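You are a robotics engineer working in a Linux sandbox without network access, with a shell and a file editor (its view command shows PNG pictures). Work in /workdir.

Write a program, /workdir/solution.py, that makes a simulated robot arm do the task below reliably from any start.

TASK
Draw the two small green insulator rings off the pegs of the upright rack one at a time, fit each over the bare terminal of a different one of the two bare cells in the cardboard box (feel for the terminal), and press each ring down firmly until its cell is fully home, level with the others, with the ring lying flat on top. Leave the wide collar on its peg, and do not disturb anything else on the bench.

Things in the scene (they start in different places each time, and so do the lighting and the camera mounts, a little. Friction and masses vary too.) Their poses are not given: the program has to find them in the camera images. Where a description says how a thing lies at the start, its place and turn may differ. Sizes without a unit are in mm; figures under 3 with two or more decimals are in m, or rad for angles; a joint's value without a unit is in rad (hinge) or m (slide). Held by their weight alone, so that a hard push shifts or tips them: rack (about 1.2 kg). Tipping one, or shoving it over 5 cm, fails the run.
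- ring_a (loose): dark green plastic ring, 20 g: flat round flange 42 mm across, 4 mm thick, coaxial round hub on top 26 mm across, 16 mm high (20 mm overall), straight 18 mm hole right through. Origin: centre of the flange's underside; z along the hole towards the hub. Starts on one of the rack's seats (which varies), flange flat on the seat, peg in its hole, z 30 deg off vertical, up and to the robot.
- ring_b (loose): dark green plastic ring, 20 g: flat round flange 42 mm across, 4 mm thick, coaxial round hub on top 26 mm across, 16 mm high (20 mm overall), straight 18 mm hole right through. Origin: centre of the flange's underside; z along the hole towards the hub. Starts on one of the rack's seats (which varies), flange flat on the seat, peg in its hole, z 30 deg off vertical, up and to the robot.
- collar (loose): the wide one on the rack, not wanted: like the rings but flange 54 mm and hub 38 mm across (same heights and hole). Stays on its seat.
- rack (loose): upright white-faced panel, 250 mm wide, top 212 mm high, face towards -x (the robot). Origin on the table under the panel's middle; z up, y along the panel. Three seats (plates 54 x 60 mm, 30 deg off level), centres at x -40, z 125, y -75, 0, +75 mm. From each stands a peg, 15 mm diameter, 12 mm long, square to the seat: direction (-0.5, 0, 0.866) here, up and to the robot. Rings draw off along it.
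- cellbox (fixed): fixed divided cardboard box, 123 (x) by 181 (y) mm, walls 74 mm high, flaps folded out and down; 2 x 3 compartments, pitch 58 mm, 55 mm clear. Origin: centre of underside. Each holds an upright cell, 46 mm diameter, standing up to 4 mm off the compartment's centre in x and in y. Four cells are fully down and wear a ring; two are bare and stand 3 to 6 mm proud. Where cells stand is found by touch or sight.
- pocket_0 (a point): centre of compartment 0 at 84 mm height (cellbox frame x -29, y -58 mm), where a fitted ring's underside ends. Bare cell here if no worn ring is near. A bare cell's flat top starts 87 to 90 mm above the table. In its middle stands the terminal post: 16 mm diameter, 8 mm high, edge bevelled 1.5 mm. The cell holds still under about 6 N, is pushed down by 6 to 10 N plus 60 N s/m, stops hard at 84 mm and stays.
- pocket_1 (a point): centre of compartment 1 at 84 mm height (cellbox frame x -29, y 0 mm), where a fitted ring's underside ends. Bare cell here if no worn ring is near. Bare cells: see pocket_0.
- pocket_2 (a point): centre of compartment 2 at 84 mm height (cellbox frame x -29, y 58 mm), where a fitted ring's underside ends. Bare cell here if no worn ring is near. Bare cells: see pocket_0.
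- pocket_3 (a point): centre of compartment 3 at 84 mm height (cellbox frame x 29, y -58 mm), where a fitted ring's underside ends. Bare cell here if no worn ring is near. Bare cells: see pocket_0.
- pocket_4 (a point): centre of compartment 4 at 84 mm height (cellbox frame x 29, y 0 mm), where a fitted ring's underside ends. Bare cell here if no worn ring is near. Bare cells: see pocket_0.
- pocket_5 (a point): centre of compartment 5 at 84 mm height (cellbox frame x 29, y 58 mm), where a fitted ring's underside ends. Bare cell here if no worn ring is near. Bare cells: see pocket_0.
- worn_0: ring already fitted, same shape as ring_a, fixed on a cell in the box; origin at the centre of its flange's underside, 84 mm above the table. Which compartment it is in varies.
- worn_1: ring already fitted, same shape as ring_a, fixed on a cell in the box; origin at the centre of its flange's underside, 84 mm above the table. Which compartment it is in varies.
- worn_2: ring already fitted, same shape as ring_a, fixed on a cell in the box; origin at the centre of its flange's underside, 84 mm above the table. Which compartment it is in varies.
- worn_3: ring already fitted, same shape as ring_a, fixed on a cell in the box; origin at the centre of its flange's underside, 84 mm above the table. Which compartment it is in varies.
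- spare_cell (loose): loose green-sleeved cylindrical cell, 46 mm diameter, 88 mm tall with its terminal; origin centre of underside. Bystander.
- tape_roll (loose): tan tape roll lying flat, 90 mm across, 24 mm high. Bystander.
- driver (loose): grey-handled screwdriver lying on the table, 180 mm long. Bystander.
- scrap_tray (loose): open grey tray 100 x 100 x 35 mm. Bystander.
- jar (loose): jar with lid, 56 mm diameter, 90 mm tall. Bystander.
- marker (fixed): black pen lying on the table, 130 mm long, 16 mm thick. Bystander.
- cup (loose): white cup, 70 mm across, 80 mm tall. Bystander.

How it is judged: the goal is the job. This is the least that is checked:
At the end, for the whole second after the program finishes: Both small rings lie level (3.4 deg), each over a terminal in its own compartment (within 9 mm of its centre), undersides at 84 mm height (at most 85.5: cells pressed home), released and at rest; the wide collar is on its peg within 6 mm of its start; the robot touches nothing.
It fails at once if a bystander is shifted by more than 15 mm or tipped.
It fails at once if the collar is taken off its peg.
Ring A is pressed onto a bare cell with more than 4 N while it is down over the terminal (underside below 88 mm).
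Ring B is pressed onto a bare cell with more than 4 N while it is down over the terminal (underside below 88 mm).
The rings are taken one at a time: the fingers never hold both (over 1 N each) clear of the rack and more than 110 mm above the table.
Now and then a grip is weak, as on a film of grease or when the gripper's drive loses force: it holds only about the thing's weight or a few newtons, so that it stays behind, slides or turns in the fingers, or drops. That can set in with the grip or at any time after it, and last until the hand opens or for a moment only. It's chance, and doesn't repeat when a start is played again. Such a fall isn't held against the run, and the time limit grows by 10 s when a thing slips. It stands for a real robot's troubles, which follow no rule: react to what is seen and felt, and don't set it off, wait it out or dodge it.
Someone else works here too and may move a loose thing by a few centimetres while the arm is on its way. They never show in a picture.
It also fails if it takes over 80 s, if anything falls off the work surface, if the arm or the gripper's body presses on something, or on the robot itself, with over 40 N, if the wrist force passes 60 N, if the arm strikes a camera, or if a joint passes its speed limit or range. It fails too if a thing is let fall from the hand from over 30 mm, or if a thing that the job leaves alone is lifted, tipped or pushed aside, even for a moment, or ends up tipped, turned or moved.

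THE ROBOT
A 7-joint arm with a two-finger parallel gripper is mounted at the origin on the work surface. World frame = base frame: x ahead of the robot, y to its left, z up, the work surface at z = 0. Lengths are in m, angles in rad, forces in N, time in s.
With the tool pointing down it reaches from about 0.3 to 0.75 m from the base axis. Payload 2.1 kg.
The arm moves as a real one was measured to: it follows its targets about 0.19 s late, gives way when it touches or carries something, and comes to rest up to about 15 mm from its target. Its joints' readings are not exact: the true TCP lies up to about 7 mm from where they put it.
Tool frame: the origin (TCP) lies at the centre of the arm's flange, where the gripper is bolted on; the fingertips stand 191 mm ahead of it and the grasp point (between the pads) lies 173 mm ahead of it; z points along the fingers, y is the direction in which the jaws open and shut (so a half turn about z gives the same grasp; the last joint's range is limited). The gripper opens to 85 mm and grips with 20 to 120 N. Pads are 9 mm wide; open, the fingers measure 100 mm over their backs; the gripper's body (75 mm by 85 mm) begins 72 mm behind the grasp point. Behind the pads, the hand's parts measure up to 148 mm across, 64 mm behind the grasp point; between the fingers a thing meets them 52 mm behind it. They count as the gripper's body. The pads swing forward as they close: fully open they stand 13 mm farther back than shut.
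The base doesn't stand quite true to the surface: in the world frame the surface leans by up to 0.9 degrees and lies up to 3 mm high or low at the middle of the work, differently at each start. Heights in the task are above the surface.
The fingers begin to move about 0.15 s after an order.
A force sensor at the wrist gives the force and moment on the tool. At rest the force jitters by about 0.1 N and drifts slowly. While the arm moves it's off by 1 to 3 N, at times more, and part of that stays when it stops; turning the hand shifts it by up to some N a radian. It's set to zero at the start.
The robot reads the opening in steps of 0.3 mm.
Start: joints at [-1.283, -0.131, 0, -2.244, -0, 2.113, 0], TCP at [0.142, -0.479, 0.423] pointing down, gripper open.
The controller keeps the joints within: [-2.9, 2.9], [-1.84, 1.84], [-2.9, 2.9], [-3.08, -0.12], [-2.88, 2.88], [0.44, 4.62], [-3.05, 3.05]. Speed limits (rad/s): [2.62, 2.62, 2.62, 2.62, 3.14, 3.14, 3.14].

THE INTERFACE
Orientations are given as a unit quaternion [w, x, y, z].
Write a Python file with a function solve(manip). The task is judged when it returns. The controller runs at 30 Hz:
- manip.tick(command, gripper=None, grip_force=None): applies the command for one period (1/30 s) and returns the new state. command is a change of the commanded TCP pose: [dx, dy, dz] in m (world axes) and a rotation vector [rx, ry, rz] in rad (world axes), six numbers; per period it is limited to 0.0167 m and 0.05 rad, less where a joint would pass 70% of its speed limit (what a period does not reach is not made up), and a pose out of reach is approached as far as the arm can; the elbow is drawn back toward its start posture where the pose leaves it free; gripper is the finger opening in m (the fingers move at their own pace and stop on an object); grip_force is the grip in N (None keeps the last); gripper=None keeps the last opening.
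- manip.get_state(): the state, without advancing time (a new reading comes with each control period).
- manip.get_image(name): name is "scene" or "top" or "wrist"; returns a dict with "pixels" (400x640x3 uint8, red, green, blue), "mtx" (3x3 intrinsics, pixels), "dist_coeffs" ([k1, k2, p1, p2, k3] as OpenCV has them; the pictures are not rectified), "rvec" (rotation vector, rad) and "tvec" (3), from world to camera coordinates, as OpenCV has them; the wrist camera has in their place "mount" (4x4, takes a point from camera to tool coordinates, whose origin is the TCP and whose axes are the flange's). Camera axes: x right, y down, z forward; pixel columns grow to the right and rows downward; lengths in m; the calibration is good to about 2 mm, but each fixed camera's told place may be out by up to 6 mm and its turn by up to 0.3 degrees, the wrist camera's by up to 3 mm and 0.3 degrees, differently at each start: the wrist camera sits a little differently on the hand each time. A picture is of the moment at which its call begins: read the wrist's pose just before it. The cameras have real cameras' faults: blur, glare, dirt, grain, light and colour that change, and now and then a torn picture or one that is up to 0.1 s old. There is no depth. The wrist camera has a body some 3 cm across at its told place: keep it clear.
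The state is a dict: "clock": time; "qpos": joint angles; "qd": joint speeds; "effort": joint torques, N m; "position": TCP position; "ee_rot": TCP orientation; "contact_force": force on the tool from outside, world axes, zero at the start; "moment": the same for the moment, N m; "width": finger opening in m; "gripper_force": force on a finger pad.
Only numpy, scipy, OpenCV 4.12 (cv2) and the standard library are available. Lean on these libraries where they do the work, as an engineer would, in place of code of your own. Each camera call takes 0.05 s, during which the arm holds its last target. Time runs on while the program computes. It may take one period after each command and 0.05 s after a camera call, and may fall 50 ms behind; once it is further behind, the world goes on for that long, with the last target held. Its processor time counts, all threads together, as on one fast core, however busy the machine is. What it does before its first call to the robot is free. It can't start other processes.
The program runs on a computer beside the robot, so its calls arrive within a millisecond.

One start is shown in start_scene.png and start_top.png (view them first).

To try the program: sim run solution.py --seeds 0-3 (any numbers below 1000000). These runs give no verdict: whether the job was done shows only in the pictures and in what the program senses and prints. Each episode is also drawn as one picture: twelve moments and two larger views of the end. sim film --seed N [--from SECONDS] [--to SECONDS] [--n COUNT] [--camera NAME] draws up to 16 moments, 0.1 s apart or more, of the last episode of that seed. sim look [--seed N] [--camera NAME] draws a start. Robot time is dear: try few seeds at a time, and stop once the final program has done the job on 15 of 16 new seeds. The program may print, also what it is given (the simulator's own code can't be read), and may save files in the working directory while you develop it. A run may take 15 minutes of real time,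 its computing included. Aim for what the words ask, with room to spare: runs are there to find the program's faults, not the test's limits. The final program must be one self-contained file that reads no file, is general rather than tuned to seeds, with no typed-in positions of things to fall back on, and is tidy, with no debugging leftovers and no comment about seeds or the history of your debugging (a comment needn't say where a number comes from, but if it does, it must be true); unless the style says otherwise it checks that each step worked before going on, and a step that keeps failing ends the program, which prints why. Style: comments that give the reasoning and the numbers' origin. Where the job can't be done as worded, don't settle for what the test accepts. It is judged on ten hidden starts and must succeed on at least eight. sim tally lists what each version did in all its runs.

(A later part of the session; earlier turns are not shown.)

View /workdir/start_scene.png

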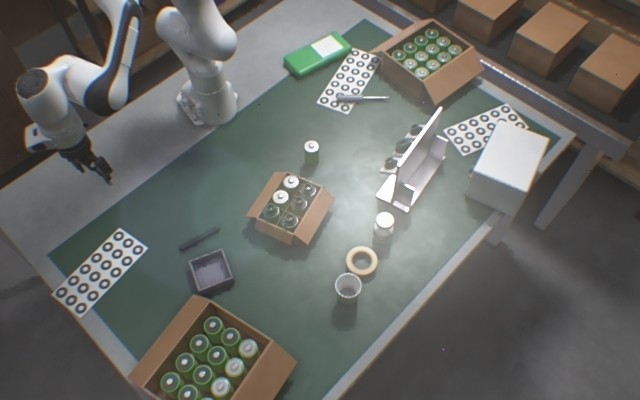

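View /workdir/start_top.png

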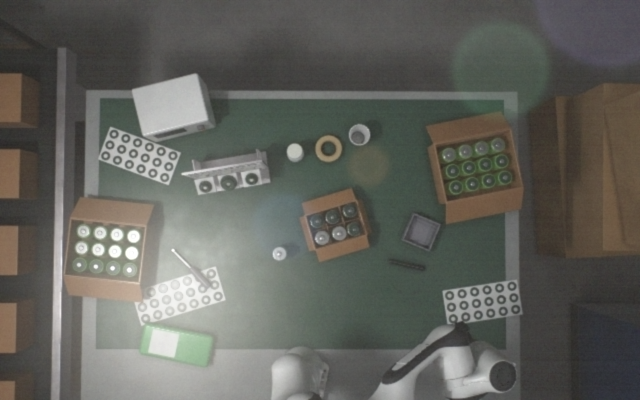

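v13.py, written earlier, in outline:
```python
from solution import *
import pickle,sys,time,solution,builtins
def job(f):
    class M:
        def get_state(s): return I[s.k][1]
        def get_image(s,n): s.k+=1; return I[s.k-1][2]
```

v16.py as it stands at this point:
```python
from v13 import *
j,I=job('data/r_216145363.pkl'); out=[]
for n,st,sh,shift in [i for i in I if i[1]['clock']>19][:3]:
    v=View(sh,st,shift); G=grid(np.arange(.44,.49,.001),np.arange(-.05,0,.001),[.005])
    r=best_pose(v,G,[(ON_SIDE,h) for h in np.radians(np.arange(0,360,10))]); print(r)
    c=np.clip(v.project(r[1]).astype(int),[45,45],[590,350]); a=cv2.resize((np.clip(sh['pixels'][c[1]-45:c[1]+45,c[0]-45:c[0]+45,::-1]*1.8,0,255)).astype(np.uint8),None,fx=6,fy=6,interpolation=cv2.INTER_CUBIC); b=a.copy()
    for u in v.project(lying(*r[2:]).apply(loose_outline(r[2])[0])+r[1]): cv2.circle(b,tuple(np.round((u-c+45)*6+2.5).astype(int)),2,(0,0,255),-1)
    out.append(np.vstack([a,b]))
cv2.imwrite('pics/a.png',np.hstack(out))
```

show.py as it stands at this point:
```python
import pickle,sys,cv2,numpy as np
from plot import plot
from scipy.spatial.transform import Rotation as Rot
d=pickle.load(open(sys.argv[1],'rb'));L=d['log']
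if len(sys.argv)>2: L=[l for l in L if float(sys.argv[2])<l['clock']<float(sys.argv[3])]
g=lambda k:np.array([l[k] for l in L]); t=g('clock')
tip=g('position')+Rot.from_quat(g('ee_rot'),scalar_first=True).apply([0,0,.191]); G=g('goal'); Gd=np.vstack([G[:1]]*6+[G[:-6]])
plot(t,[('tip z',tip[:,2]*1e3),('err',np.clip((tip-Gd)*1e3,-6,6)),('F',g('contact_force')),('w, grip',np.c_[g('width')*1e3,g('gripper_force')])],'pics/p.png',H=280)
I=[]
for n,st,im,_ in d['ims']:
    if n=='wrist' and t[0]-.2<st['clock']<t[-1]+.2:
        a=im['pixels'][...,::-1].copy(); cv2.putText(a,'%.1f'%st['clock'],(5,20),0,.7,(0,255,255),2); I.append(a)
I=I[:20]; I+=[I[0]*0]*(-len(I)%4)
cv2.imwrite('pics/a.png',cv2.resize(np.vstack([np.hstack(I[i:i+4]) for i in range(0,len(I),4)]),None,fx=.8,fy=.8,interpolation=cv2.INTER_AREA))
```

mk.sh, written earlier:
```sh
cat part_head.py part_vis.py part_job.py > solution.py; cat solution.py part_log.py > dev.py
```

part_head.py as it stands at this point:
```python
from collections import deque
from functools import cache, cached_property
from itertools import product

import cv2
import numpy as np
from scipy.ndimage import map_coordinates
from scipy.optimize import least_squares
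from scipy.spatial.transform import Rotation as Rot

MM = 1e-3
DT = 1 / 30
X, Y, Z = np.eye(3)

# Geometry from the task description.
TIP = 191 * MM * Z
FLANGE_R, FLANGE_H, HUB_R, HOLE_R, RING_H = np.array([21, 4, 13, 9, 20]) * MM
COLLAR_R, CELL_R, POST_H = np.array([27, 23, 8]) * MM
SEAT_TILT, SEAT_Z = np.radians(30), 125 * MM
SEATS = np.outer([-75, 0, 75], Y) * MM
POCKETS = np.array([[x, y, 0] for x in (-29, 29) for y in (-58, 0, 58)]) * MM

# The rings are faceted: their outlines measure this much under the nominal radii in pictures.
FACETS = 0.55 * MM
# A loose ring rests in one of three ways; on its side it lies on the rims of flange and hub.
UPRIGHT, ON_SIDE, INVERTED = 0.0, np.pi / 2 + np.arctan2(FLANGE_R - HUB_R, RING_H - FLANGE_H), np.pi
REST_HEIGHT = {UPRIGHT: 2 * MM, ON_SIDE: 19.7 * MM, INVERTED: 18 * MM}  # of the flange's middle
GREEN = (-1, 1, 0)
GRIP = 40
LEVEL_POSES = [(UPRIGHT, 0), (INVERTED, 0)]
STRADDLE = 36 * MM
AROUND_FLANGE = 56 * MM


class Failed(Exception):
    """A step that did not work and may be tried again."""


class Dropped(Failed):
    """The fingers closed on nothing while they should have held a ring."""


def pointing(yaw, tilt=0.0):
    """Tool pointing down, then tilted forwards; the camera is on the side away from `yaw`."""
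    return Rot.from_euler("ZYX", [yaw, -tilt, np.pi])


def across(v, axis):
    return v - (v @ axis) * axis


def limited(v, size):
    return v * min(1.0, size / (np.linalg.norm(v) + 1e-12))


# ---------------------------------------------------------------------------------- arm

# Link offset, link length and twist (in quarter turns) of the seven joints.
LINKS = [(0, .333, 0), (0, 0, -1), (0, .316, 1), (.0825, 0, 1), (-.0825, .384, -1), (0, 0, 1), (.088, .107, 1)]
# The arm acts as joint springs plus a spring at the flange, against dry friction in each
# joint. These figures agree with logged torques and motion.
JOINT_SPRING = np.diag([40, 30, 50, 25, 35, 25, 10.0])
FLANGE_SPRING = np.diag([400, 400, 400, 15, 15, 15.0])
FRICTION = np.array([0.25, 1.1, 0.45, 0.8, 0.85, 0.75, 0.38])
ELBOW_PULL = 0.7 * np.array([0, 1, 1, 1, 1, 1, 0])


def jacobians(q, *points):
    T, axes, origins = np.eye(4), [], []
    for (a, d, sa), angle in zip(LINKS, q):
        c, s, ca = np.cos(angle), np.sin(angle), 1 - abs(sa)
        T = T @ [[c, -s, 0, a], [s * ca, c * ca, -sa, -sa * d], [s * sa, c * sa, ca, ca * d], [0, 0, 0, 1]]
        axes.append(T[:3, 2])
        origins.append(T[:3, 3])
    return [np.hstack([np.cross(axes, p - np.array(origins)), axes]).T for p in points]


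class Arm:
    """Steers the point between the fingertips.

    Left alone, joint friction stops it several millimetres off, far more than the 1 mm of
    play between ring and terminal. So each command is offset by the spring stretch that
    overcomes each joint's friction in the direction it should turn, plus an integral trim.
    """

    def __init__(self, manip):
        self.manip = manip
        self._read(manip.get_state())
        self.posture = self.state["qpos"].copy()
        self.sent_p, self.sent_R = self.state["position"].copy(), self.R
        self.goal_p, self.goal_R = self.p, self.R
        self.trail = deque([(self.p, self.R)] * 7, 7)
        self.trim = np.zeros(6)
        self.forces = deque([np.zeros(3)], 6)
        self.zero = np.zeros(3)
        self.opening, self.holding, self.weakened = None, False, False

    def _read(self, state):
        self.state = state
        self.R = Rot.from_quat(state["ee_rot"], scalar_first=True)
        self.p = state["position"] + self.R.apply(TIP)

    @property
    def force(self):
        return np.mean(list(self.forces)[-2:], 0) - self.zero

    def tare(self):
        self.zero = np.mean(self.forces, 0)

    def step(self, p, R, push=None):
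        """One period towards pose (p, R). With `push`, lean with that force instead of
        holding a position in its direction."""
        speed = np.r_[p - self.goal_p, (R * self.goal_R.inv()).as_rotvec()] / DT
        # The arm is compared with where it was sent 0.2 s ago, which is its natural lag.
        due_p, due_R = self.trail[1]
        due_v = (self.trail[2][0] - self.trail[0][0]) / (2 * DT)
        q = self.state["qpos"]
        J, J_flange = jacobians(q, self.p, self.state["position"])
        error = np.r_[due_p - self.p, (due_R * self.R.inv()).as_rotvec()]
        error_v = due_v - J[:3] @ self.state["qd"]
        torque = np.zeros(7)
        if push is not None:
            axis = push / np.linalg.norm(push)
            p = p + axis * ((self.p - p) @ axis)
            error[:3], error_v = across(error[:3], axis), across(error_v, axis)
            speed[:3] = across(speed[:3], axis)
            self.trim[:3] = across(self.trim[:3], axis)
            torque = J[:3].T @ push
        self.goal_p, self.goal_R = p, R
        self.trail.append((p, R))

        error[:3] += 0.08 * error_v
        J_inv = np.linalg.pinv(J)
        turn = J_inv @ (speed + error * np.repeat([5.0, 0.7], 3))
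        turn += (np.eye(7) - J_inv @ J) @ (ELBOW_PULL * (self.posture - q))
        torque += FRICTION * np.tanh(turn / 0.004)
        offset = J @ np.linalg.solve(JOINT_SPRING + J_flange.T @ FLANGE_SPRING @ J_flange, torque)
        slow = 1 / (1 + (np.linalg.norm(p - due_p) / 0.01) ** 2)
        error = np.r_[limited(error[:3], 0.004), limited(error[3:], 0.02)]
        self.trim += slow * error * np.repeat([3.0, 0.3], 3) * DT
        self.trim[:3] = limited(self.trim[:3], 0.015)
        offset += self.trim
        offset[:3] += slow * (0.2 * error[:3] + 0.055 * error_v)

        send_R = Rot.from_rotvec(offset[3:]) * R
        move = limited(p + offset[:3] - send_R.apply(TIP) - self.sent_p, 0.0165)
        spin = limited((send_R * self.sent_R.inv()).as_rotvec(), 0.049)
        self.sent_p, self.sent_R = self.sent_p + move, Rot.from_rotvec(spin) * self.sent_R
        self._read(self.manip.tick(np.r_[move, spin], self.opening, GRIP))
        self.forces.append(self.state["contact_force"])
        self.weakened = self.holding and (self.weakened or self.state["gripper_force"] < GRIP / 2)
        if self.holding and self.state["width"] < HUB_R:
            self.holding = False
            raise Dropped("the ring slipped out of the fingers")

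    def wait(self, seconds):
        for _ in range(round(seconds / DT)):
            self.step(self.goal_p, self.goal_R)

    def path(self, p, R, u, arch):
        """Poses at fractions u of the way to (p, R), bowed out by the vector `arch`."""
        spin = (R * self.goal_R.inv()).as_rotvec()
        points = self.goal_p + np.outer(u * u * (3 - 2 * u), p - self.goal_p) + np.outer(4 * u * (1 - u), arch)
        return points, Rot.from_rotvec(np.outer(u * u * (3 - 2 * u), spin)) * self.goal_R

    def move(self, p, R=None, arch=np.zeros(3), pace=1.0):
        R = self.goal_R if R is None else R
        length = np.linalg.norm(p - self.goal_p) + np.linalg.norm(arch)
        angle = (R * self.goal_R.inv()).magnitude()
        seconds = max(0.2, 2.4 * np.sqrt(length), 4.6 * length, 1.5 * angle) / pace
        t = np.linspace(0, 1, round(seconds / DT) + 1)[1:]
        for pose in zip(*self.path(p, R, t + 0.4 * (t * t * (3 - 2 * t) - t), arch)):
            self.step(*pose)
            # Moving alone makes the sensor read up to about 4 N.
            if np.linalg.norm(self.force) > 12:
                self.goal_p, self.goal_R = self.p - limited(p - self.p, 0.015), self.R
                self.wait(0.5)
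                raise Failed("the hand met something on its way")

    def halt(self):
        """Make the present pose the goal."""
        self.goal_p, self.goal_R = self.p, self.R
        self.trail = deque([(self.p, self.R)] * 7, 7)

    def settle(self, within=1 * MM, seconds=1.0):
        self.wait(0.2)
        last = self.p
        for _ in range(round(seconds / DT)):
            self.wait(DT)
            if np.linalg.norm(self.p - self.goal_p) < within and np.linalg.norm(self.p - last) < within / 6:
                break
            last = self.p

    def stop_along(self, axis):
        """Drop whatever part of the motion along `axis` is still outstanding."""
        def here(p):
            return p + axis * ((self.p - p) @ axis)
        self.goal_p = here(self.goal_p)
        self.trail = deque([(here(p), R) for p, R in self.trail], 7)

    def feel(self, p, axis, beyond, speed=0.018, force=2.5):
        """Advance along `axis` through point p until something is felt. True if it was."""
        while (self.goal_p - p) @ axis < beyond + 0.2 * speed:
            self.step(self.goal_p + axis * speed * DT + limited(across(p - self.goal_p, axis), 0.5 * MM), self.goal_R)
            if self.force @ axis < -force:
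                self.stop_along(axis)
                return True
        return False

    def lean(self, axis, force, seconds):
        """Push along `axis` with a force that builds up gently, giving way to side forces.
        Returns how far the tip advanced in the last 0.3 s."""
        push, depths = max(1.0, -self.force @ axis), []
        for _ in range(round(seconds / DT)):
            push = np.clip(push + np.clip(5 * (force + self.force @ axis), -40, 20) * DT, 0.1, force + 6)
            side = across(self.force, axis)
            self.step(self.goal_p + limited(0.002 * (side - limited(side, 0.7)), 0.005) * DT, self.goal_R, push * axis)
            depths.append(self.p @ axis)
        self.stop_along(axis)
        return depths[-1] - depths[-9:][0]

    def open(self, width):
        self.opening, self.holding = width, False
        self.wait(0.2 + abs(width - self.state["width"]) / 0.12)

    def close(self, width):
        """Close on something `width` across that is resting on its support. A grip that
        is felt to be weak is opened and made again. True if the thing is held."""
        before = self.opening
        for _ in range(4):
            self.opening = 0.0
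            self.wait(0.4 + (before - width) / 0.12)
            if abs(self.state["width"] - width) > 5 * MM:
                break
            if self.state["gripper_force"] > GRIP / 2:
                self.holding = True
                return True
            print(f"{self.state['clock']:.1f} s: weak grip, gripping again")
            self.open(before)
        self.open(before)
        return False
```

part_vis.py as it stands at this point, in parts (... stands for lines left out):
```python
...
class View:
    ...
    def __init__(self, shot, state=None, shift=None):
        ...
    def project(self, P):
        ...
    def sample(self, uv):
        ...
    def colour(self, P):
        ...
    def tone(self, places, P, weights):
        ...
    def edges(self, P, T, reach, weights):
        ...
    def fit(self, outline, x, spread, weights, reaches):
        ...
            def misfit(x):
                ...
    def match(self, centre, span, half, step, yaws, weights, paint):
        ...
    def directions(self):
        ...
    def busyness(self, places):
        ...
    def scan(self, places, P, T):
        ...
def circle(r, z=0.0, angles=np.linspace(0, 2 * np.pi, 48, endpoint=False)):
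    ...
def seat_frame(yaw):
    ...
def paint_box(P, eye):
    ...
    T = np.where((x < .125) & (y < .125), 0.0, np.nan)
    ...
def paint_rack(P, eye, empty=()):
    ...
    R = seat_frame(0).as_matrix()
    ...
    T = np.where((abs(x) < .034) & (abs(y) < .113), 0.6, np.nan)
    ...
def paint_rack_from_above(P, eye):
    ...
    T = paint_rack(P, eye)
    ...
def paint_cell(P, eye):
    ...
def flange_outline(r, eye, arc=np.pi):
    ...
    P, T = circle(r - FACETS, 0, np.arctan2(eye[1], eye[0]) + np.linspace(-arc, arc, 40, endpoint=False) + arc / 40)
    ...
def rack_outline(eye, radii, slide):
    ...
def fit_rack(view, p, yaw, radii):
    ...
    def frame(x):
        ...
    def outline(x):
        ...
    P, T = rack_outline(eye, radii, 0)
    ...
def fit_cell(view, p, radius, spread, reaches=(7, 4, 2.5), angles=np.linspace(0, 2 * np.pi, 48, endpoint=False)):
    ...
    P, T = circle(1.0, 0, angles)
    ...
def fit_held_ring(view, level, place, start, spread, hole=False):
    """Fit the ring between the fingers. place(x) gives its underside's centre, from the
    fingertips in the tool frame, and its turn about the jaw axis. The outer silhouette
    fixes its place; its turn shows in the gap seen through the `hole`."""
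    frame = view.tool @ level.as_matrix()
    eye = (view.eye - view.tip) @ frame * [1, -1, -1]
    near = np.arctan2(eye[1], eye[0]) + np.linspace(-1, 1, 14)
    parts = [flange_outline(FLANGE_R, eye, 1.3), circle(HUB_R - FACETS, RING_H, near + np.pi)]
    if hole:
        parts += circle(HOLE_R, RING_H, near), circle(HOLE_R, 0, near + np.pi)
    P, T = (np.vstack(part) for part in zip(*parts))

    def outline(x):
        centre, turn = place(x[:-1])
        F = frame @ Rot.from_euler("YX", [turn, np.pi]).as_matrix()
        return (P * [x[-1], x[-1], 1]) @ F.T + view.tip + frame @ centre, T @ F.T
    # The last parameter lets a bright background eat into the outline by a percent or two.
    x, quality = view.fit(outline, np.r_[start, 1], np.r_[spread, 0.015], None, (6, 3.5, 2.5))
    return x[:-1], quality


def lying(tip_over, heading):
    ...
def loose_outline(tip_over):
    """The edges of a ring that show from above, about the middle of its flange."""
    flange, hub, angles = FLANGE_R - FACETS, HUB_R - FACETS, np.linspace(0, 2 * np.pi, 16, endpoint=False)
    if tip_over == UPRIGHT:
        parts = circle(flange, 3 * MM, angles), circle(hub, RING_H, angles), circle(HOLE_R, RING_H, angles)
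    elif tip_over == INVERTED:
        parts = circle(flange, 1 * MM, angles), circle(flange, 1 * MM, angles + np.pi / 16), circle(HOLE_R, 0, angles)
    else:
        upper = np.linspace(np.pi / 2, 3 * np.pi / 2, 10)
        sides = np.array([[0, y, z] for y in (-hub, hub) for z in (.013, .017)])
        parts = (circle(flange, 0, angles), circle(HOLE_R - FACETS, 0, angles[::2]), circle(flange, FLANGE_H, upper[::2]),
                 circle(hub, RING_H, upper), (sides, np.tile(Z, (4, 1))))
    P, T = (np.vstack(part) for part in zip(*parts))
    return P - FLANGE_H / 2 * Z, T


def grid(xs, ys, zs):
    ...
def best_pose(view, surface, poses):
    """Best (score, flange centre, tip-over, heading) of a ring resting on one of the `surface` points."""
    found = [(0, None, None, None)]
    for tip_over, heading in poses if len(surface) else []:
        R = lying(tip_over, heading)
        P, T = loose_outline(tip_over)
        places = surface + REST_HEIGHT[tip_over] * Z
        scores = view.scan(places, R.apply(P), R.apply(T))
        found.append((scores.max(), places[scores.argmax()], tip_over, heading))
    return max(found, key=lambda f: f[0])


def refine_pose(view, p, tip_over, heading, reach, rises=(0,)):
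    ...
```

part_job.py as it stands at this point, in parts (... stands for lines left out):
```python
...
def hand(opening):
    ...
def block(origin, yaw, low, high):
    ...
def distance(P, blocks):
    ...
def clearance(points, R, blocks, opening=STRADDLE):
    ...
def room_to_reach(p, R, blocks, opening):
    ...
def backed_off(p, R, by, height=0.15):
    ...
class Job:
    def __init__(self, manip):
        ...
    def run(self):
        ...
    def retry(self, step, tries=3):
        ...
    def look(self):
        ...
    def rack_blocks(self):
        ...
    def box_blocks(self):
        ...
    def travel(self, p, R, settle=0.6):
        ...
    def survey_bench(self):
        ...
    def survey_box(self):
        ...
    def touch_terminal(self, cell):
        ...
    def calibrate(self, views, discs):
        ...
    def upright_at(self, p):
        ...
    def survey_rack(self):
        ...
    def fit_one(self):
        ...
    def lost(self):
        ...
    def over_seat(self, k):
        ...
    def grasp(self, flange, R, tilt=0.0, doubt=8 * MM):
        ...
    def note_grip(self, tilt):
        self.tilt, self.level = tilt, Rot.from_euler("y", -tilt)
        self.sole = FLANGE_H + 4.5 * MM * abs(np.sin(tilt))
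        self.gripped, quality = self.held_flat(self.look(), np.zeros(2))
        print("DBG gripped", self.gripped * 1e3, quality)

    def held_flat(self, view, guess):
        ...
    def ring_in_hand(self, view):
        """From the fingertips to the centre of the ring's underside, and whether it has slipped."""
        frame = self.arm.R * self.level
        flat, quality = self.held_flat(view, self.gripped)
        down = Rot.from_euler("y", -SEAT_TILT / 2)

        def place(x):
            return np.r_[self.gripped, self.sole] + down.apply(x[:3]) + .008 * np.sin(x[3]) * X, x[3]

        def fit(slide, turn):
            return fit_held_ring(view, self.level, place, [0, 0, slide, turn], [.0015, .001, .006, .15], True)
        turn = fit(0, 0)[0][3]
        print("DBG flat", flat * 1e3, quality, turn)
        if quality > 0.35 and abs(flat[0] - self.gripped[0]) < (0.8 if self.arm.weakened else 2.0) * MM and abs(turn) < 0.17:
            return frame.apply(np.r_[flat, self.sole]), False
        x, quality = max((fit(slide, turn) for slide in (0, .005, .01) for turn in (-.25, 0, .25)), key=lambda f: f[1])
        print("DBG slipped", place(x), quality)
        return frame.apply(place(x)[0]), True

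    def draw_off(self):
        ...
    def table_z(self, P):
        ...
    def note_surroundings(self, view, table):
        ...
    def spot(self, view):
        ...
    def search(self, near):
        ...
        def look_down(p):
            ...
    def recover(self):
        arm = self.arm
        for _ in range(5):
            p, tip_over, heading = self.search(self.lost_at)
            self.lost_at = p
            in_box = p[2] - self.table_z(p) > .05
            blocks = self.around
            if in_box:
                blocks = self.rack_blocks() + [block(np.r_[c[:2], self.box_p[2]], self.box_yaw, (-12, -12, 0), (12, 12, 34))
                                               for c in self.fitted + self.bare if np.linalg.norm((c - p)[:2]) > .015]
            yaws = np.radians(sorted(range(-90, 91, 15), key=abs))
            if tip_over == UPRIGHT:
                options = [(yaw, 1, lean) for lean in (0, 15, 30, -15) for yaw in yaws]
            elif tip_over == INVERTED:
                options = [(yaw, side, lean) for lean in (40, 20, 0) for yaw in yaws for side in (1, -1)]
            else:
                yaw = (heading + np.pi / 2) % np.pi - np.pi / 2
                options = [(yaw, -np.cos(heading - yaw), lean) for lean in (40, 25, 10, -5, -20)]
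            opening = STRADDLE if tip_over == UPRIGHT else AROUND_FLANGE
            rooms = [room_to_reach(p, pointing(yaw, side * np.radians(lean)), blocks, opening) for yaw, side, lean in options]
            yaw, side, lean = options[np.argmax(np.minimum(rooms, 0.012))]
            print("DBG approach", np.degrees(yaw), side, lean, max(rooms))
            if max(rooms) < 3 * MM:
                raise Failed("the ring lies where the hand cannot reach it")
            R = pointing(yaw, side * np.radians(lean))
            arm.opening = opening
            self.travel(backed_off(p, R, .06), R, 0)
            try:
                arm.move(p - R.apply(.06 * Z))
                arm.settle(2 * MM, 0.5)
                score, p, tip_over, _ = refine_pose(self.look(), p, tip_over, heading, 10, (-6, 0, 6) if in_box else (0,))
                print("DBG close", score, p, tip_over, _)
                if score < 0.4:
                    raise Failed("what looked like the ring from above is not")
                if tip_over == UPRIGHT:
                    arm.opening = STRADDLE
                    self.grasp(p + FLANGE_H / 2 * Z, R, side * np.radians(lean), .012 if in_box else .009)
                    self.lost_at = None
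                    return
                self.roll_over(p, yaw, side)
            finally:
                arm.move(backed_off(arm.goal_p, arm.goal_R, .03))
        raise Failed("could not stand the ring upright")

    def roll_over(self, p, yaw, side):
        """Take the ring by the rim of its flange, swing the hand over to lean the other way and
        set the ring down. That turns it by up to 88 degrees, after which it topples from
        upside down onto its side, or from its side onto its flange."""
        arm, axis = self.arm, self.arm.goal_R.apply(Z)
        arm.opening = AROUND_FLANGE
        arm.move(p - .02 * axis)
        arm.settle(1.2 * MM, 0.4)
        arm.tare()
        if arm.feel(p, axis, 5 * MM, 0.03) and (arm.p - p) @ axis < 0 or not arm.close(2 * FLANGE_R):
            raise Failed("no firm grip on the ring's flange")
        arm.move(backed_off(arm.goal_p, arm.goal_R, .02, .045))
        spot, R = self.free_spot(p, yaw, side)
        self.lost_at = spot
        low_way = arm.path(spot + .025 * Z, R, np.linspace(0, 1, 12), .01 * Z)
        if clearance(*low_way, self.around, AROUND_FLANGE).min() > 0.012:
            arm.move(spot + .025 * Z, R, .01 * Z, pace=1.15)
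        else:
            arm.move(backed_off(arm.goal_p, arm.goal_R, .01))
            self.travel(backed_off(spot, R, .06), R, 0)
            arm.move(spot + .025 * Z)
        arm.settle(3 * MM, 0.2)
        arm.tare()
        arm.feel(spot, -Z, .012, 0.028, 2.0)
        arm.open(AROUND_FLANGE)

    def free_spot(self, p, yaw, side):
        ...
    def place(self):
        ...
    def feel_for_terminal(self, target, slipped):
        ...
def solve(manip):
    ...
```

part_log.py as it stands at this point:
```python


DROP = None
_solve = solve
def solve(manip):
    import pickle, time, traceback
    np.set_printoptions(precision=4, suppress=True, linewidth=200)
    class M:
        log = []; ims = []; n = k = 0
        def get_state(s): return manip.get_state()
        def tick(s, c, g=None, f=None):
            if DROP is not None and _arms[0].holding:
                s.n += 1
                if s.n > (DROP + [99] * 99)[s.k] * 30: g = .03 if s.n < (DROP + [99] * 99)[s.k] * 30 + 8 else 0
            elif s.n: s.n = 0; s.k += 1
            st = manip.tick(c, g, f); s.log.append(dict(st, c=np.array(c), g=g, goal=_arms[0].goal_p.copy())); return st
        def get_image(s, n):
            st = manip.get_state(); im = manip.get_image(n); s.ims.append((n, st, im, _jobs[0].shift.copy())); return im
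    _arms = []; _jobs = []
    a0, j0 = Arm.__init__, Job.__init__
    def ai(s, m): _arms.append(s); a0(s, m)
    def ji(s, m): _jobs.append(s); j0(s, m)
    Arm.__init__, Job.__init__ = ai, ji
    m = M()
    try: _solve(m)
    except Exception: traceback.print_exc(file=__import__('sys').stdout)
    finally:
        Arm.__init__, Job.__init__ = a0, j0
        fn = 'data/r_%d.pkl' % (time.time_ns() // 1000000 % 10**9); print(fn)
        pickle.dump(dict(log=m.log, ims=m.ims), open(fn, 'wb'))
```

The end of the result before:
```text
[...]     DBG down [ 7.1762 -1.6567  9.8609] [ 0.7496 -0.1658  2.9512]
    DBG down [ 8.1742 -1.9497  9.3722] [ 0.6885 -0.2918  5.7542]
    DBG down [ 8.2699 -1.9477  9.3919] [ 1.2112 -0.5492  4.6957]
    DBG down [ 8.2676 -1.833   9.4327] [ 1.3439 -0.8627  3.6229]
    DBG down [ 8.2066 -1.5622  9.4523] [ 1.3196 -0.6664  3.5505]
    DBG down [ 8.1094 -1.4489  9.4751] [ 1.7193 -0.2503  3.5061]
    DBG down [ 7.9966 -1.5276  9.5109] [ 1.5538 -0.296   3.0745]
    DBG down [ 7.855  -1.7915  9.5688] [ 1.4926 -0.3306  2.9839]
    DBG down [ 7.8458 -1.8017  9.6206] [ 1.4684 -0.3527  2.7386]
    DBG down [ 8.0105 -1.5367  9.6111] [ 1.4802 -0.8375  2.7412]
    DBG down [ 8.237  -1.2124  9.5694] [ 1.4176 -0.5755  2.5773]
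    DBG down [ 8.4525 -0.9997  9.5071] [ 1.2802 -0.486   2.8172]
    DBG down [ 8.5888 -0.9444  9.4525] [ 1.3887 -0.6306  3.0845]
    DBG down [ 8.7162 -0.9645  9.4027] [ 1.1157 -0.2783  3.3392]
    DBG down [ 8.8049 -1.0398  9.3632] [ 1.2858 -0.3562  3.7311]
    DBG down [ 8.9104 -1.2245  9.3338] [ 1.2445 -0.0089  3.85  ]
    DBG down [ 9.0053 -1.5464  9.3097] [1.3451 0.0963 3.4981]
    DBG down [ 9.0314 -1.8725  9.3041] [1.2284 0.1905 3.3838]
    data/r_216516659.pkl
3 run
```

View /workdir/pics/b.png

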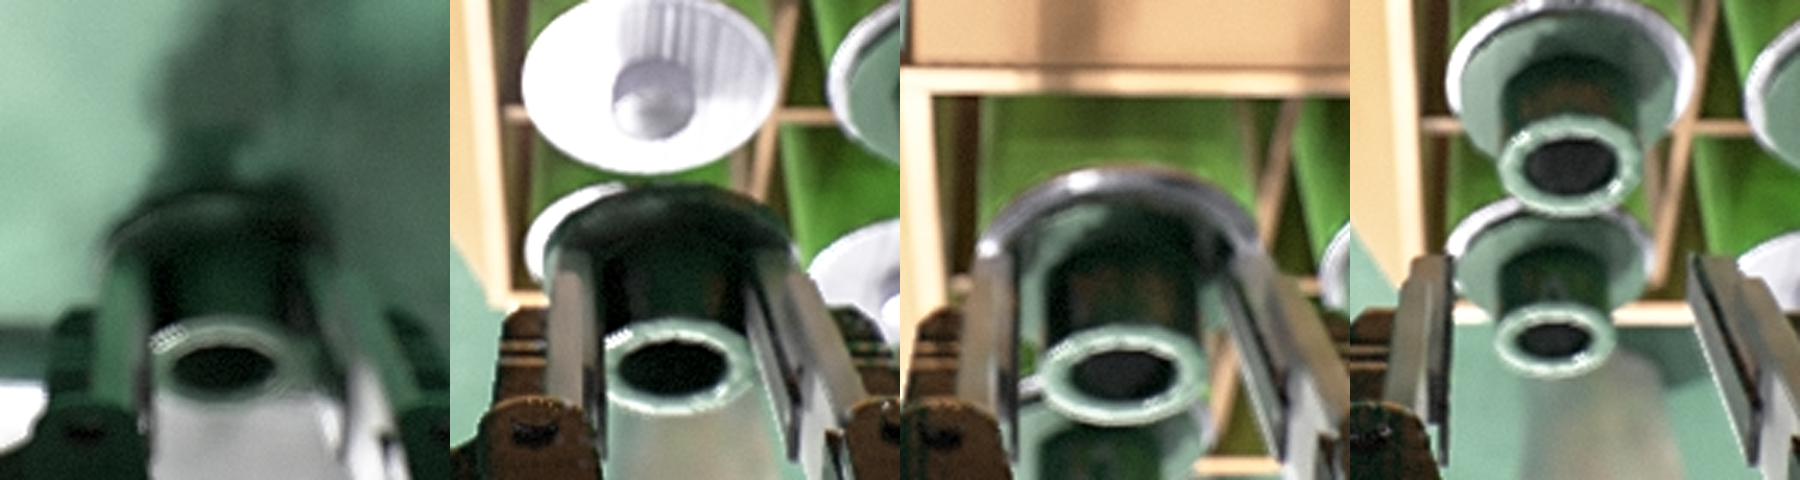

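```bash
cd /workdir; python3 - <<'E'
s=open('part_head.py').read()
s=s.replace('''        self.sent_p, self.sent_R = self.sent_p + move, Rot.from_rotvec(spin) * self.sent_R
        self._read(self.manip.tick(np.r_[move, spin], self.opening, GRIP))''','''        # What the controller cuts off is lost for good, so stay under its limits and catch up later.
        command = np.r_[move, spin]
        command /= max(1.0, joint_seconds(J_flange, command) / DT)
        self.sent_p, self.sent_R = self.sent_p + command[:3], Rot.from_rotvec(command[3:]) * self.sent_R
        self._read(self.manip.tick(command, self.opening, GRIP))''')
s=s.replace('''class Arm:''','''def joint_seconds(J, motion):
    """Time that a small motion takes with no joint above half its speed limit."""
    return np.max(abs(np.linalg.pinv(J) @ motion) / (0.5 * SPEED_LIMITS))


class Arm:''')
s=s.replace("ELBOW_PULL =","SPEED_LIMITS = np.array([2.62, 2.62, 2.62, 2.62, 3.14, 3.14, 3.14])\nELBOW_PULL =")
s=s.replace("limited(self.trim[:3], 0.015)","limited(self.trim[:3], 0.03)")
s=s.replace('''        angle = (R * self.goal_R.inv()).magnitude()
        seconds = max(0.2, 2.4 * np.sqrt(length), 4.6 * length, 1.5 * angle) / pace
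''','''        spin = (R * self.goal_R.inv()).as_rotvec()
        seconds = max(0.2, 2.4 * np.sqrt(length), 4.6 * length, 1.5 * np.linalg.norm(spin)) / pace
        # At its fastest the path runs at 1.8 times its mean speed.
        J, = jacobians(self.state["qpos"], self.p)
        seconds = max(seconds, 1.8 * joint_seconds(J, np.r_[p - self.goal_p, spin]))
''')
open('part_head.py','w').write(s)
s=open('part_vis.py').read()
s=s.replace("        found.append((scores.max(),","        # From straight above, an upright ring fits the upside-down outline about as well as its own.\n        found.append((scores.max() - 0.06 * (tip_over == INVERTED),")
s=s.replace("        parts += circle(HOLE_R, RING_H, near), circle(HOLE_R, 0, near + np.pi)","        sees_through = np.hypot(*eye[:2]) / eye[2] < 0.6\n        parts += circle(HOLE_R, RING_H, near), circle(HOLE_R, 0 if sees_through else RING_H, near + np.pi)")
open('part_vis.py','w').write(s)
s=open('part_job.py').read()
s=s.replace('''        for _ in range(5):
            p, tip_over, heading = self.search(self.lost_at)
''','''        found = None
        for _ in range(6):
            p, tip_over, heading = found or self.search(self.lost_at)
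''')
s=s.replace("score, p, tip_over, _ = refine_pose(","score, *found = refine_pose(").replace('print("DBG close", score, p, tip_over, _)','print("DBG close", score, found)')
s=s.replace('''                if tip_over == UPRIGHT:
                    arm.opening = STRADDLE
                    self.grasp(p +''','''                if found[1] != tip_over:
                    continue
                p, found = found[0], None
                if tip_over == UPRIGHT:
                    self.grasp(p +''')
s=s.replace("        arm.opening = AROUND_FLANGE\n        arm.move(p - .02","        arm.move(p - .02")
s=s.replace("4.5 * MM * abs","3 * MM * abs")
s=s.replace('''        print("DBG gripped"''','''        self.grip_doubt = (0.8 if quality > 0.55 else 2.0) * MM
        print("DBG gripped"''').replace("(0.8 if self.arm.weakened else 2.0) * MM and","self.grip_doubt * (1 if self.arm.weakened else 2) and")
open('part_job.py','w').write(s)
s=open('part_log.py').read()
s=s.replace("            if DROP is not None and","""            if TURN is not None and _arms[0].holding and not s.turned and s.n2 > 40:
                s.turned = True; j = _jobs[0]; a = _arms[0]
                def hijack(*args):
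                    del j.place
                    s.test(j, a)
            if DROP is not None and""") if 0 else s
s=s.replace("    m = M()\n","""    m = M()
    if TURN is not None:
        p0 = Job.place
        def place(j):
            Job.place = p0; a = j.arm
            spot = (j.rack_p + j.box_p) / 2 * [1, 1, 0]; spot[0] = min(j.rack_p[0], j.box_p[0]) - TURN[2]
            j.travel(spot + .16 * Z, pointing(TURN[1], .9 * TURN[0])); a.move(spot + .045 * Z); a.wait(.2)
            a.opening = .06; a.holding = False; a.wait(.5); j.lost_at = spot; a.move(spot + .16 * Z); raise Failed('test: ring laid down')
        Job.place = place
""").replace("DROP = None","DROP = None\nTURN = None")
open('part_log.py','w').write(s)
E
sh mk.sh; sed 's/^DROP = None/DROP = [0.62]/' dev.py > devd.py; sim run devd.py --seeds 27,30,31,32 | grep -vE "DBG (bench|box|collar|rack|hover|tops|cal|cellB|loose)|drawn" | sed 's/np.float..//g; s/array//g'
```

```text
seed 27: ran (50.82 s, 0.78 s of it while the program computed)
  peaks (forces smoothed over 0.04 s; joint_speed as a share of its limit): {'wrist_N': 17.72, 'joint_speed': 0.48}
  printed:
    DBG seat 0.34020585 0.7610161016038905 [-1. -1.  2.]
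    DBG touch True [ 0.824   0.0839 -0.7346]
    15.7 s: weak grip, gripping again
    DBG gripped [-0.0984  0.158 ] 0.5925925925925926
    18.0 s: the ring slipped out of the fingers
    DBG spot 795 [((0.7309414800350692), ([0.4925, 0.1062, 0.0095]), 0.0, 0)]
    DBG spot 1194 [((0.7536921686436838), ([0.4947, 0.1034, 0.0095]), 0.0, 0)]
    DBG approach 14.999999999999998 1 0 0.02989168189306724
    DBG close 0.7237451603665352 [([0.4927, 0.1044, 0.0095]), 0.0, 0]
    DBG touch True [0.2143 0.119  2.3994]
    DBG gripped [0.649  0.3585] 0.46296296296296297
    DBG flat [1.6136 0.3471] 0.6851851851851852 0.026814028325319185
    DBG down [ 0.3068 -0.0903 -0.0083] [-0.5911  0.0244  3.1999]
    DBG pressed -7.122475554539514 [-0.6937  0.196  16.9946] True
    DBG seat 0.34142083 0.7724974690573628 [-1. -0.  2.]
    DBG touch True [ 0.6915 -0.3531 -2.0252]
    DBG gripped [-0.5625  0.1114] 0.6851851851851852
    DBG flat [-1.5333  0.3508] 0.7222222222222222 0.013477812666700376
    DBG down [ 0.4241 -0.0845  0.4215] [-0.6558  0.2146  3.8104]
    DBG pressed -5.247630570694467 [ 0.0639  0.1433 16.5804] True
    data/r_216645233.pkl
seed 30: ran (51.7 s, 0.6 s of it while the program computed)
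  peaks (forces smoothed over 0.04 s; joint_speed as a share of its limit): {'wrist_N': 18.81, 'joint_speed': 0.44}
  printed:
    DBG seat 0.2555337 0.7468463537821979 [-2. -1.  2.]
    DBG touch True [ 0.173  -0.289  -0.7619]
    DBG gripped [-0.2234 -0.1908] 0.7592592592592593
    17.7 s: the ring slipped out of the fingers
    DBG spot 216 [((0.2843181295022386), ([ 0.6687, -0.0384,  0.0228]), (2.0344439357957027), (4.625122517784973))]
    DBG spot 679 [((0.5577434196294716), ([0.4241, 0.1432, 0.0031]), 0.0, 0)]
    DBG approach -14.999999999999998 1 0 0.06547107704458881
    DBG close 0.5509229354014679 [([0.4231, 0.1422, 0.0031]), 0.0, 0]
    DBG touch True [ 0.0526 -0.0739  3.4395]
    DBG gripped [0.8544 0.1175] 0.5555555555555556
    DBG flat [ 0.954  -0.2388] 0.6481481481481481 0.021559702026289457
    DBG down [ 0.2302 -0.0988  0.0176] [-0.3816  0.6135  2.7704]
    DBG pressed -4.77692041685046 [-0.5663  0.2972 17.0043] True
    DBG seat 0.22431432 0.7333501161732227 [-2. -1.  2.]
    DBG touch True [ 0.764  -0.1741 -0.7863]
    40.6 s: weak grip, gripping again
    DBG gripped [ 0.2424 -0.1577] 0.7037037037037037
    DBG flat [ 0.3892 -0.1415] 0.7962962962962963 0.023163052333984
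    DBG down [ 0.103 -0.029 -0.243] [-0.627   0.5206  2.8757]
    DBG pressed -6.666530756420041 [-0.4782  0.7093 16.8271] True
    data/r_216645690.pkl
seed 31: ran (65.73 s, 5.14 s of it while the program computed)
  peaks (forces smoothed over 0.04 s; joint_speed as a share of its limit): {'wrist_N': 4.42, 'joint_speed': 0.44}
  printed:
    DBG seat 0.46454686 0.5247528226786213 [-2. -0.  2.]
    DBG touch True [0.0304 0.0283 0.1778]
    DBG gripped [-0.3178  0.5488] 0.7777777777777778
    17.4 s: the ring slipped out of the fingers
    DBG seat 1.2612536 0.21332277744107278 [-5. -1.  2.]
    18.1 s: the ring is no longer on its seat
    DBG spot 1098 [((0.3338949524983169), ([0.4553, 0.2366, 0.0263]), (2.0344439357957027), (5.934119456780721))]
    DBG spot 1093 [((0.40286108590042125), ([0.4548, 0.2339, 0.0263]), (2.0344439357957027), (6.021385919380436))]
    DBG spot 810 [((0.490115175092801), ([0.4517, 0.2405, 0.0263]), (2.0344439357957027), (-0.08726646259971647))]
    DBG spot 1109 [((0.3962579981905882), ([0.4518, 0.2382, 0.0263]), (2.0344439357957027), (-0.08726646259971647))]
    DBG spot 527 [((0.2532495669373547), ([ 0.5296, -0.0484,  0.0257]), (2.0344439357957027), (4.799655442984406))]
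    DBG spot 475 [((0.3125565584854439), ([ 0.7857, -0.0486,  0.0258]), (2.0344439357957027), (2.8797932657906435))]
    30.3 s: could not find the ring that fell
    DBG spot 1137 [((0.2603516038118875), ([0.4798, 0.2487, 0.0263]), (2.0344439357957027), (4.4505895925855405))]
    DBG spot 1019 [((0.3854773587027747), ([0.4507, 0.2343, 0.0086]), 0.0, 0)]
    DBG spot 821 [((0.5066622603299418), ([0.4514, 0.2404, 0.0263]), (2.0344439357957027), (-0.08726646259971647))]
    DBG spot 1128 [((0.38715277802842957), ([0.4515, 0.238 , 0.0263]), (2.0344439357957027), (-0.08726646259971647))]
    DBG spot 497 [((0.22925351605042454), ([ 0.5227, -0.0523,  0.0256]), (2.0344439357957027), (5.497787143782138))]
    DBG spot 490 [((0.3133277887766193), ([ 0.7879, -0.0486,  0.0258]), (2.0344439357957027), (2.8797932657906435))]
    41.5 s: could not find the ring that fell
    DBG spot 1153 [((0.30864092993914244), ([0.4547, 0.2356, 0.0263]), (2.0344439357957027), (5.934119456780721))]
    DBG spot 1042 [((0.4398334989054895), ([0.4558, 0.2343, 0.0263]), (2.0344439357957027), (-0.17453292519943295))]
    DBG spot 813 [((0.47310087339769197), ([0.4516, 0.2404, 0.0263]), (2.0344439357957027), (-0.08726646259971647))]
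    DBG spot 1131 [((0.3882545985672563), ([0.4517, 0.238 , 0.0263]), (2.0344439357957027), (-0.08726646259971647))]
    DBG spot 492 [((0.23626002558498144), ([ 0.5207, -0.0534,  0.0256]), (2.0344439357957027), (5.759586531581287))]
    DBG spot 497 [((0.3025497641336724), ([ 0.7869, -0.0486,  0.0258]), (2.0344439357957027), (2.8797932657906435))]
    52.8 s: could not find the ring that fell
    DBG spot 1139 [((0.3082350885780295), ([0.4547, 0.2347, 0.0263]), (2.0344439357957027), (5.934119456780721))]
    DBG spot 1029 [((0.4472320311028368), ([0.4559, 0.2344, 0.0263]), (2.0344439357957027), (-0.17453292519943295))]
    DBG spot 812 [((0.47940792101386354), ([0.4516, 0.2404, 0.0263]), (2.0344439357957027), (-0.08726646259971647))]
    DBG spot 1123 [((0.39285760265959324), ([0.4517, 0.238 , 0.0263]), (2.0344439357957027), (-0.08726646259971647))]
    DBG spot 507 [((0.2313795311861188), ([ 0.5217, -0.0533,  0.0256]), (2.0344439357957027), (5.672320068981571))]
    DBG spot 494 [((0.3095679276938111), ([ 0.7859, -0.0486,  0.0258]), (2.0344439357957027), (2.8797932657906435))]
    64.1 s: could not find the ring that fell
    giving up: fit_one failed 6 times
    data/r_216671740.pkl
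seed 32: ran (61.19 s, 0.94 s of it while the program computed)
  peaks (forces smoothed over 0.04 s; joint_speed as a share of its limit): {'wrist_N': 17.86, 'joint_speed': 0.43}
  printed:
    DBG seat 0.2791647 0.8516135736838043 [-2. -0.  2.]
    DBG touch True [-0.1121 -0.2787  2.3971]
    DBG gripped [ 1.0849 -0.6997] 0.6296296296296297
    18.6 s: the ring slipped out of the fingers
    DBG seat 1.0028794 0.3686731063341212 [-6. -2.  2.]
    19.4 s: the ring is no longer on its seat
    DBG spot 773 [((0.23711372342242462), ([ 0.4044, -0.0639,  0.0252]), (2.0344439357957027), (0.17453292519943295))]
    DBG spot 906 [((0.7252834967485449), ([0.2938, 0.013 , 0.0078]), 0.0, 0)]
    DBG approach 0.0 1 0 0.08980384757729346
    DBG close 0.7181906585331044 [([0.2928, 0.012 , 0.0078]), 0.0, 0]
    DBG touch True [-0.065   0.6141  5.0368]
    29.4 s: the hand met something on its way
    DBG spot 968 [((0.7451825985174464), ([0.2969, 0.012 , 0.0078]), 0.0, 0)]
    DBG approach 0.0 1 0 0.0867194301514714
    DBG close 0.7181102463651748 [([0.2949, 0.012 , 0.0078]), 0.0, 0]
    DBG touch True [0.3333 0.4874 4.877 ]
    DBG gripped [0.7584 0.0709] 0.5370370370370371
    DBG flat [ 1.6876 -0.2962] 0.5370370370370371 0.02049432231850532
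    DBG down [ 0.0956 -0.0367 -0.2275] [-0.434   0.1709  2.7066]
    DBG pressed -4.999133389413352 [-0.9167  0.1157 16.8234] True
    DBG seat 0.390692 0.8228721335926862 [-1. -0.  2.]
    DBG touch True [-0.109   0.0148  0.8789]
    DBG gripped [ 0.4059 -0.5444] 0.5555555555555556
    DBG flat [ 0.1831 -0.2981] 0.9074074074074074 0.005439274666244309
    DBG down [ 0.2389 -0.1014  0.4464] [-0.661   0.2779  3.0681]
    DBG pressed -4.804488974045867 [-0.5374  0.2942 16.9533] True
    data/r_216656210.pkl
4 run
```

```bash
cd /workdir; cat > v16.py <<'E'
from v13 import *
I=pickle.load(open('data/r_216671740.pkl','rb'))['ims']; out=[]
for n,st,sh,shift in [i for i in I if i[1]['clock']>18.5][:4]:
    v=View(sh,st,shift); G=grid(np.arange(.44,.47,.001),np.arange(.22,.25,.001),[.0066])
    r=best_pose(v,G,[(ON_SIDE,h) for h in np.radians(np.arange(0,360,10))]); print(r)
    c=np.clip(v.project(r[1]).astype(int),[40,40],[590,350]); a=cv2.resize((np.clip(sh['pixels'][c[1]-40:c[1]+40,c[0]-40:c[0]+40,::-1]*1.8,0,255)).astype(np.uint8),None,fx=6,fy=6,interpolation=cv2.INTER_CUBIC); b=a.copy()
    for u in v.project(lying(*r[2:]).apply(loose_outline(r[2])[0])+r[1]): cv2.circle(b,tuple(np.round((u-c+40)*6+2.5).astype(int)),2,(0,0,255),-1)
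    out.append(np.vstack([a,b]))
cv2.imwrite('pics/b.png',np.hstack(out))
E
python3 v16.py; python3 show.py data/r_216656210.pkl 24 38
```

View /workdir/pics/b.png

View /workdir/pics/p.png

```text
(np.float64(0.3242726764053599), array([0.455, 0.236, 0.026]), np.float64(2.0344439357957027), np.float64(5.934119456780721))
(np.float64(0.3908367201736799), array([0.454, 0.233, 0.026]), np.float64(2.0344439357957027), np.float64(6.1086523819801535))
(np.float64(0.4701171332982381), array([0.452, 0.24 , 0.026]), np.float64(2.0344439357957027), np.float64(0.0))
(np.float64(0.3771299217795052), array([0.452, 0.238, 0.026]), np.float64(2.0344439357957027), np.float64(0.0))
```

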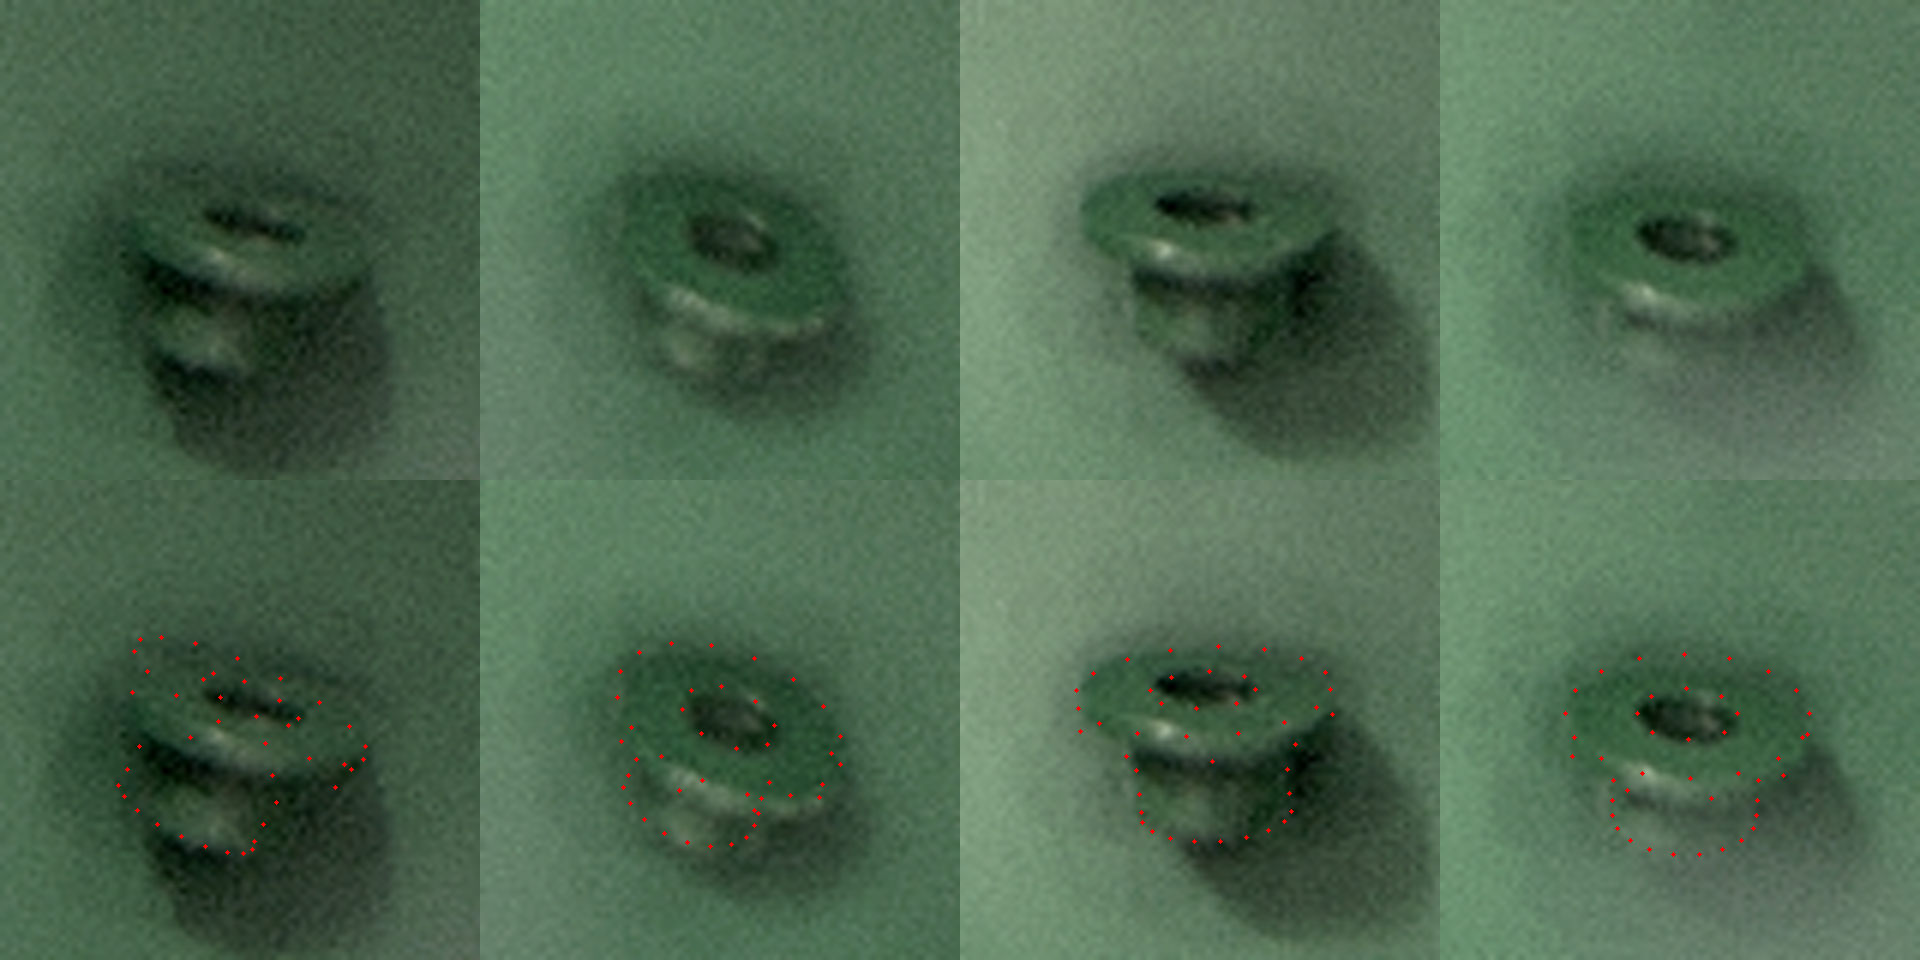

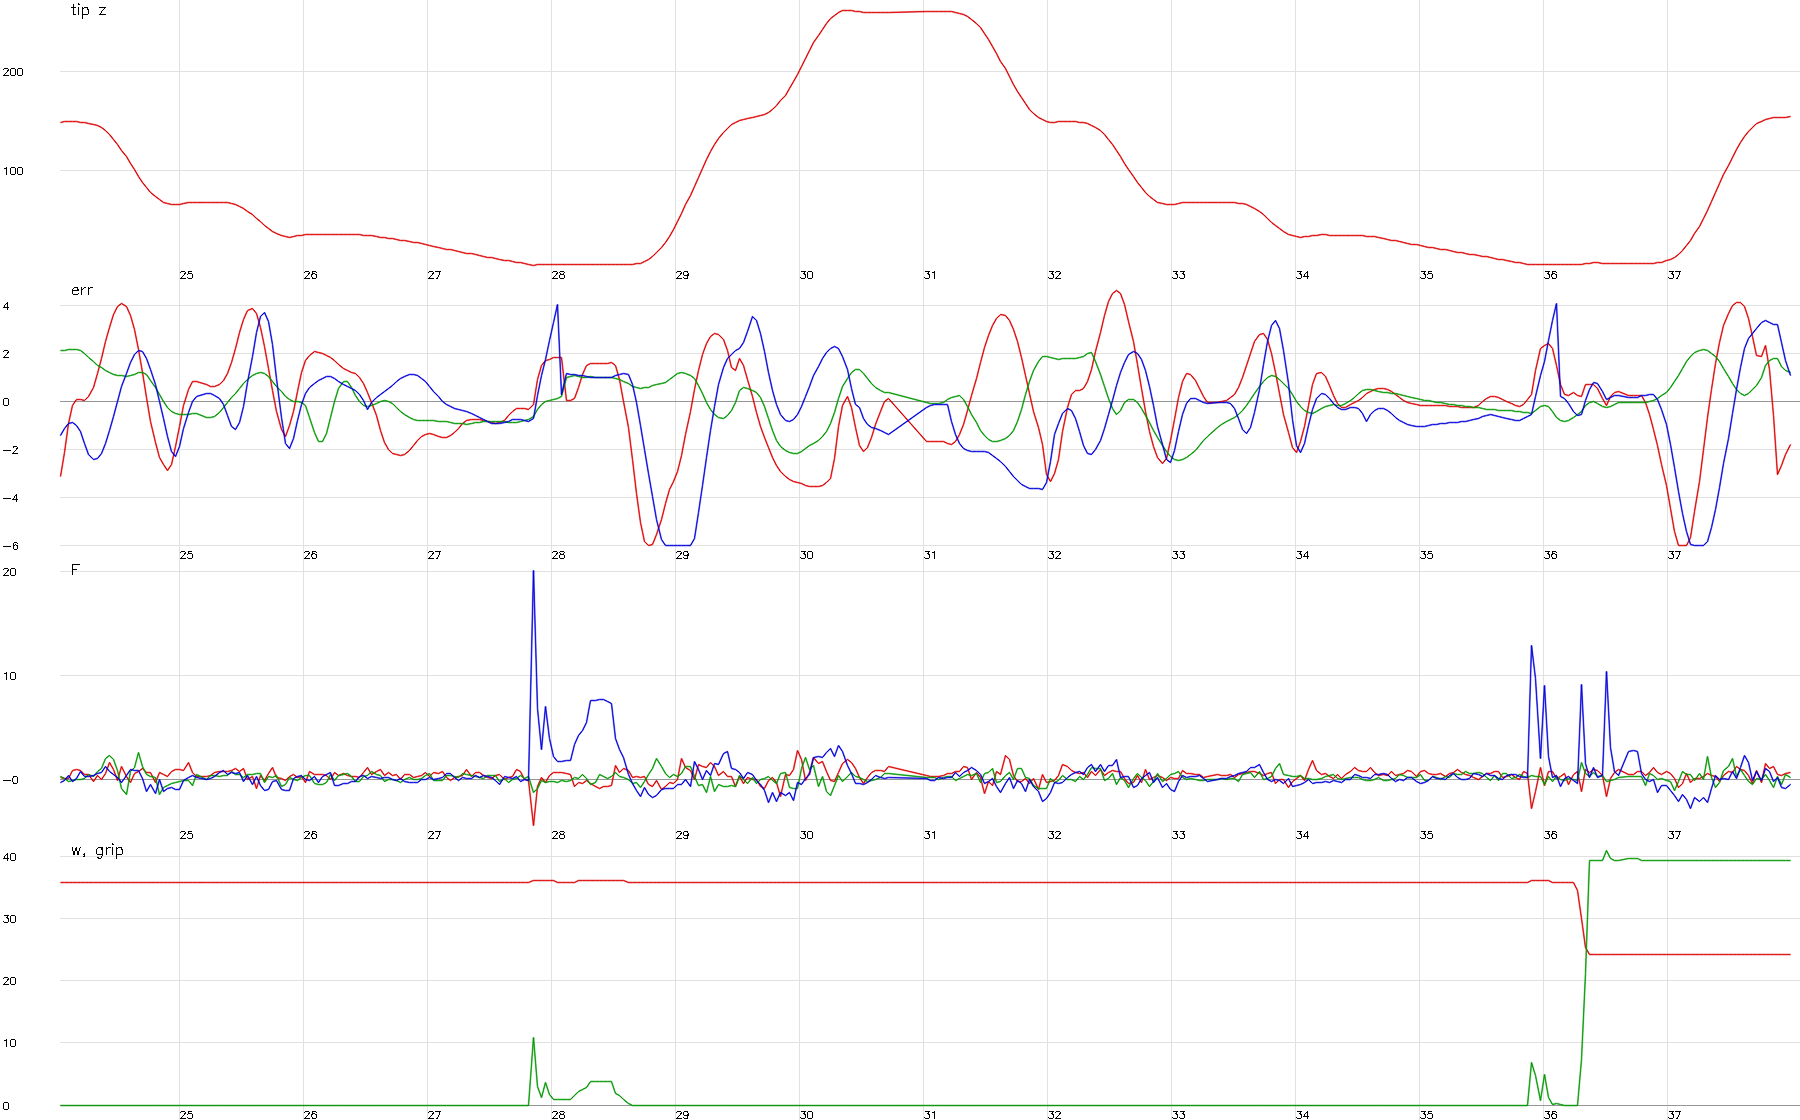

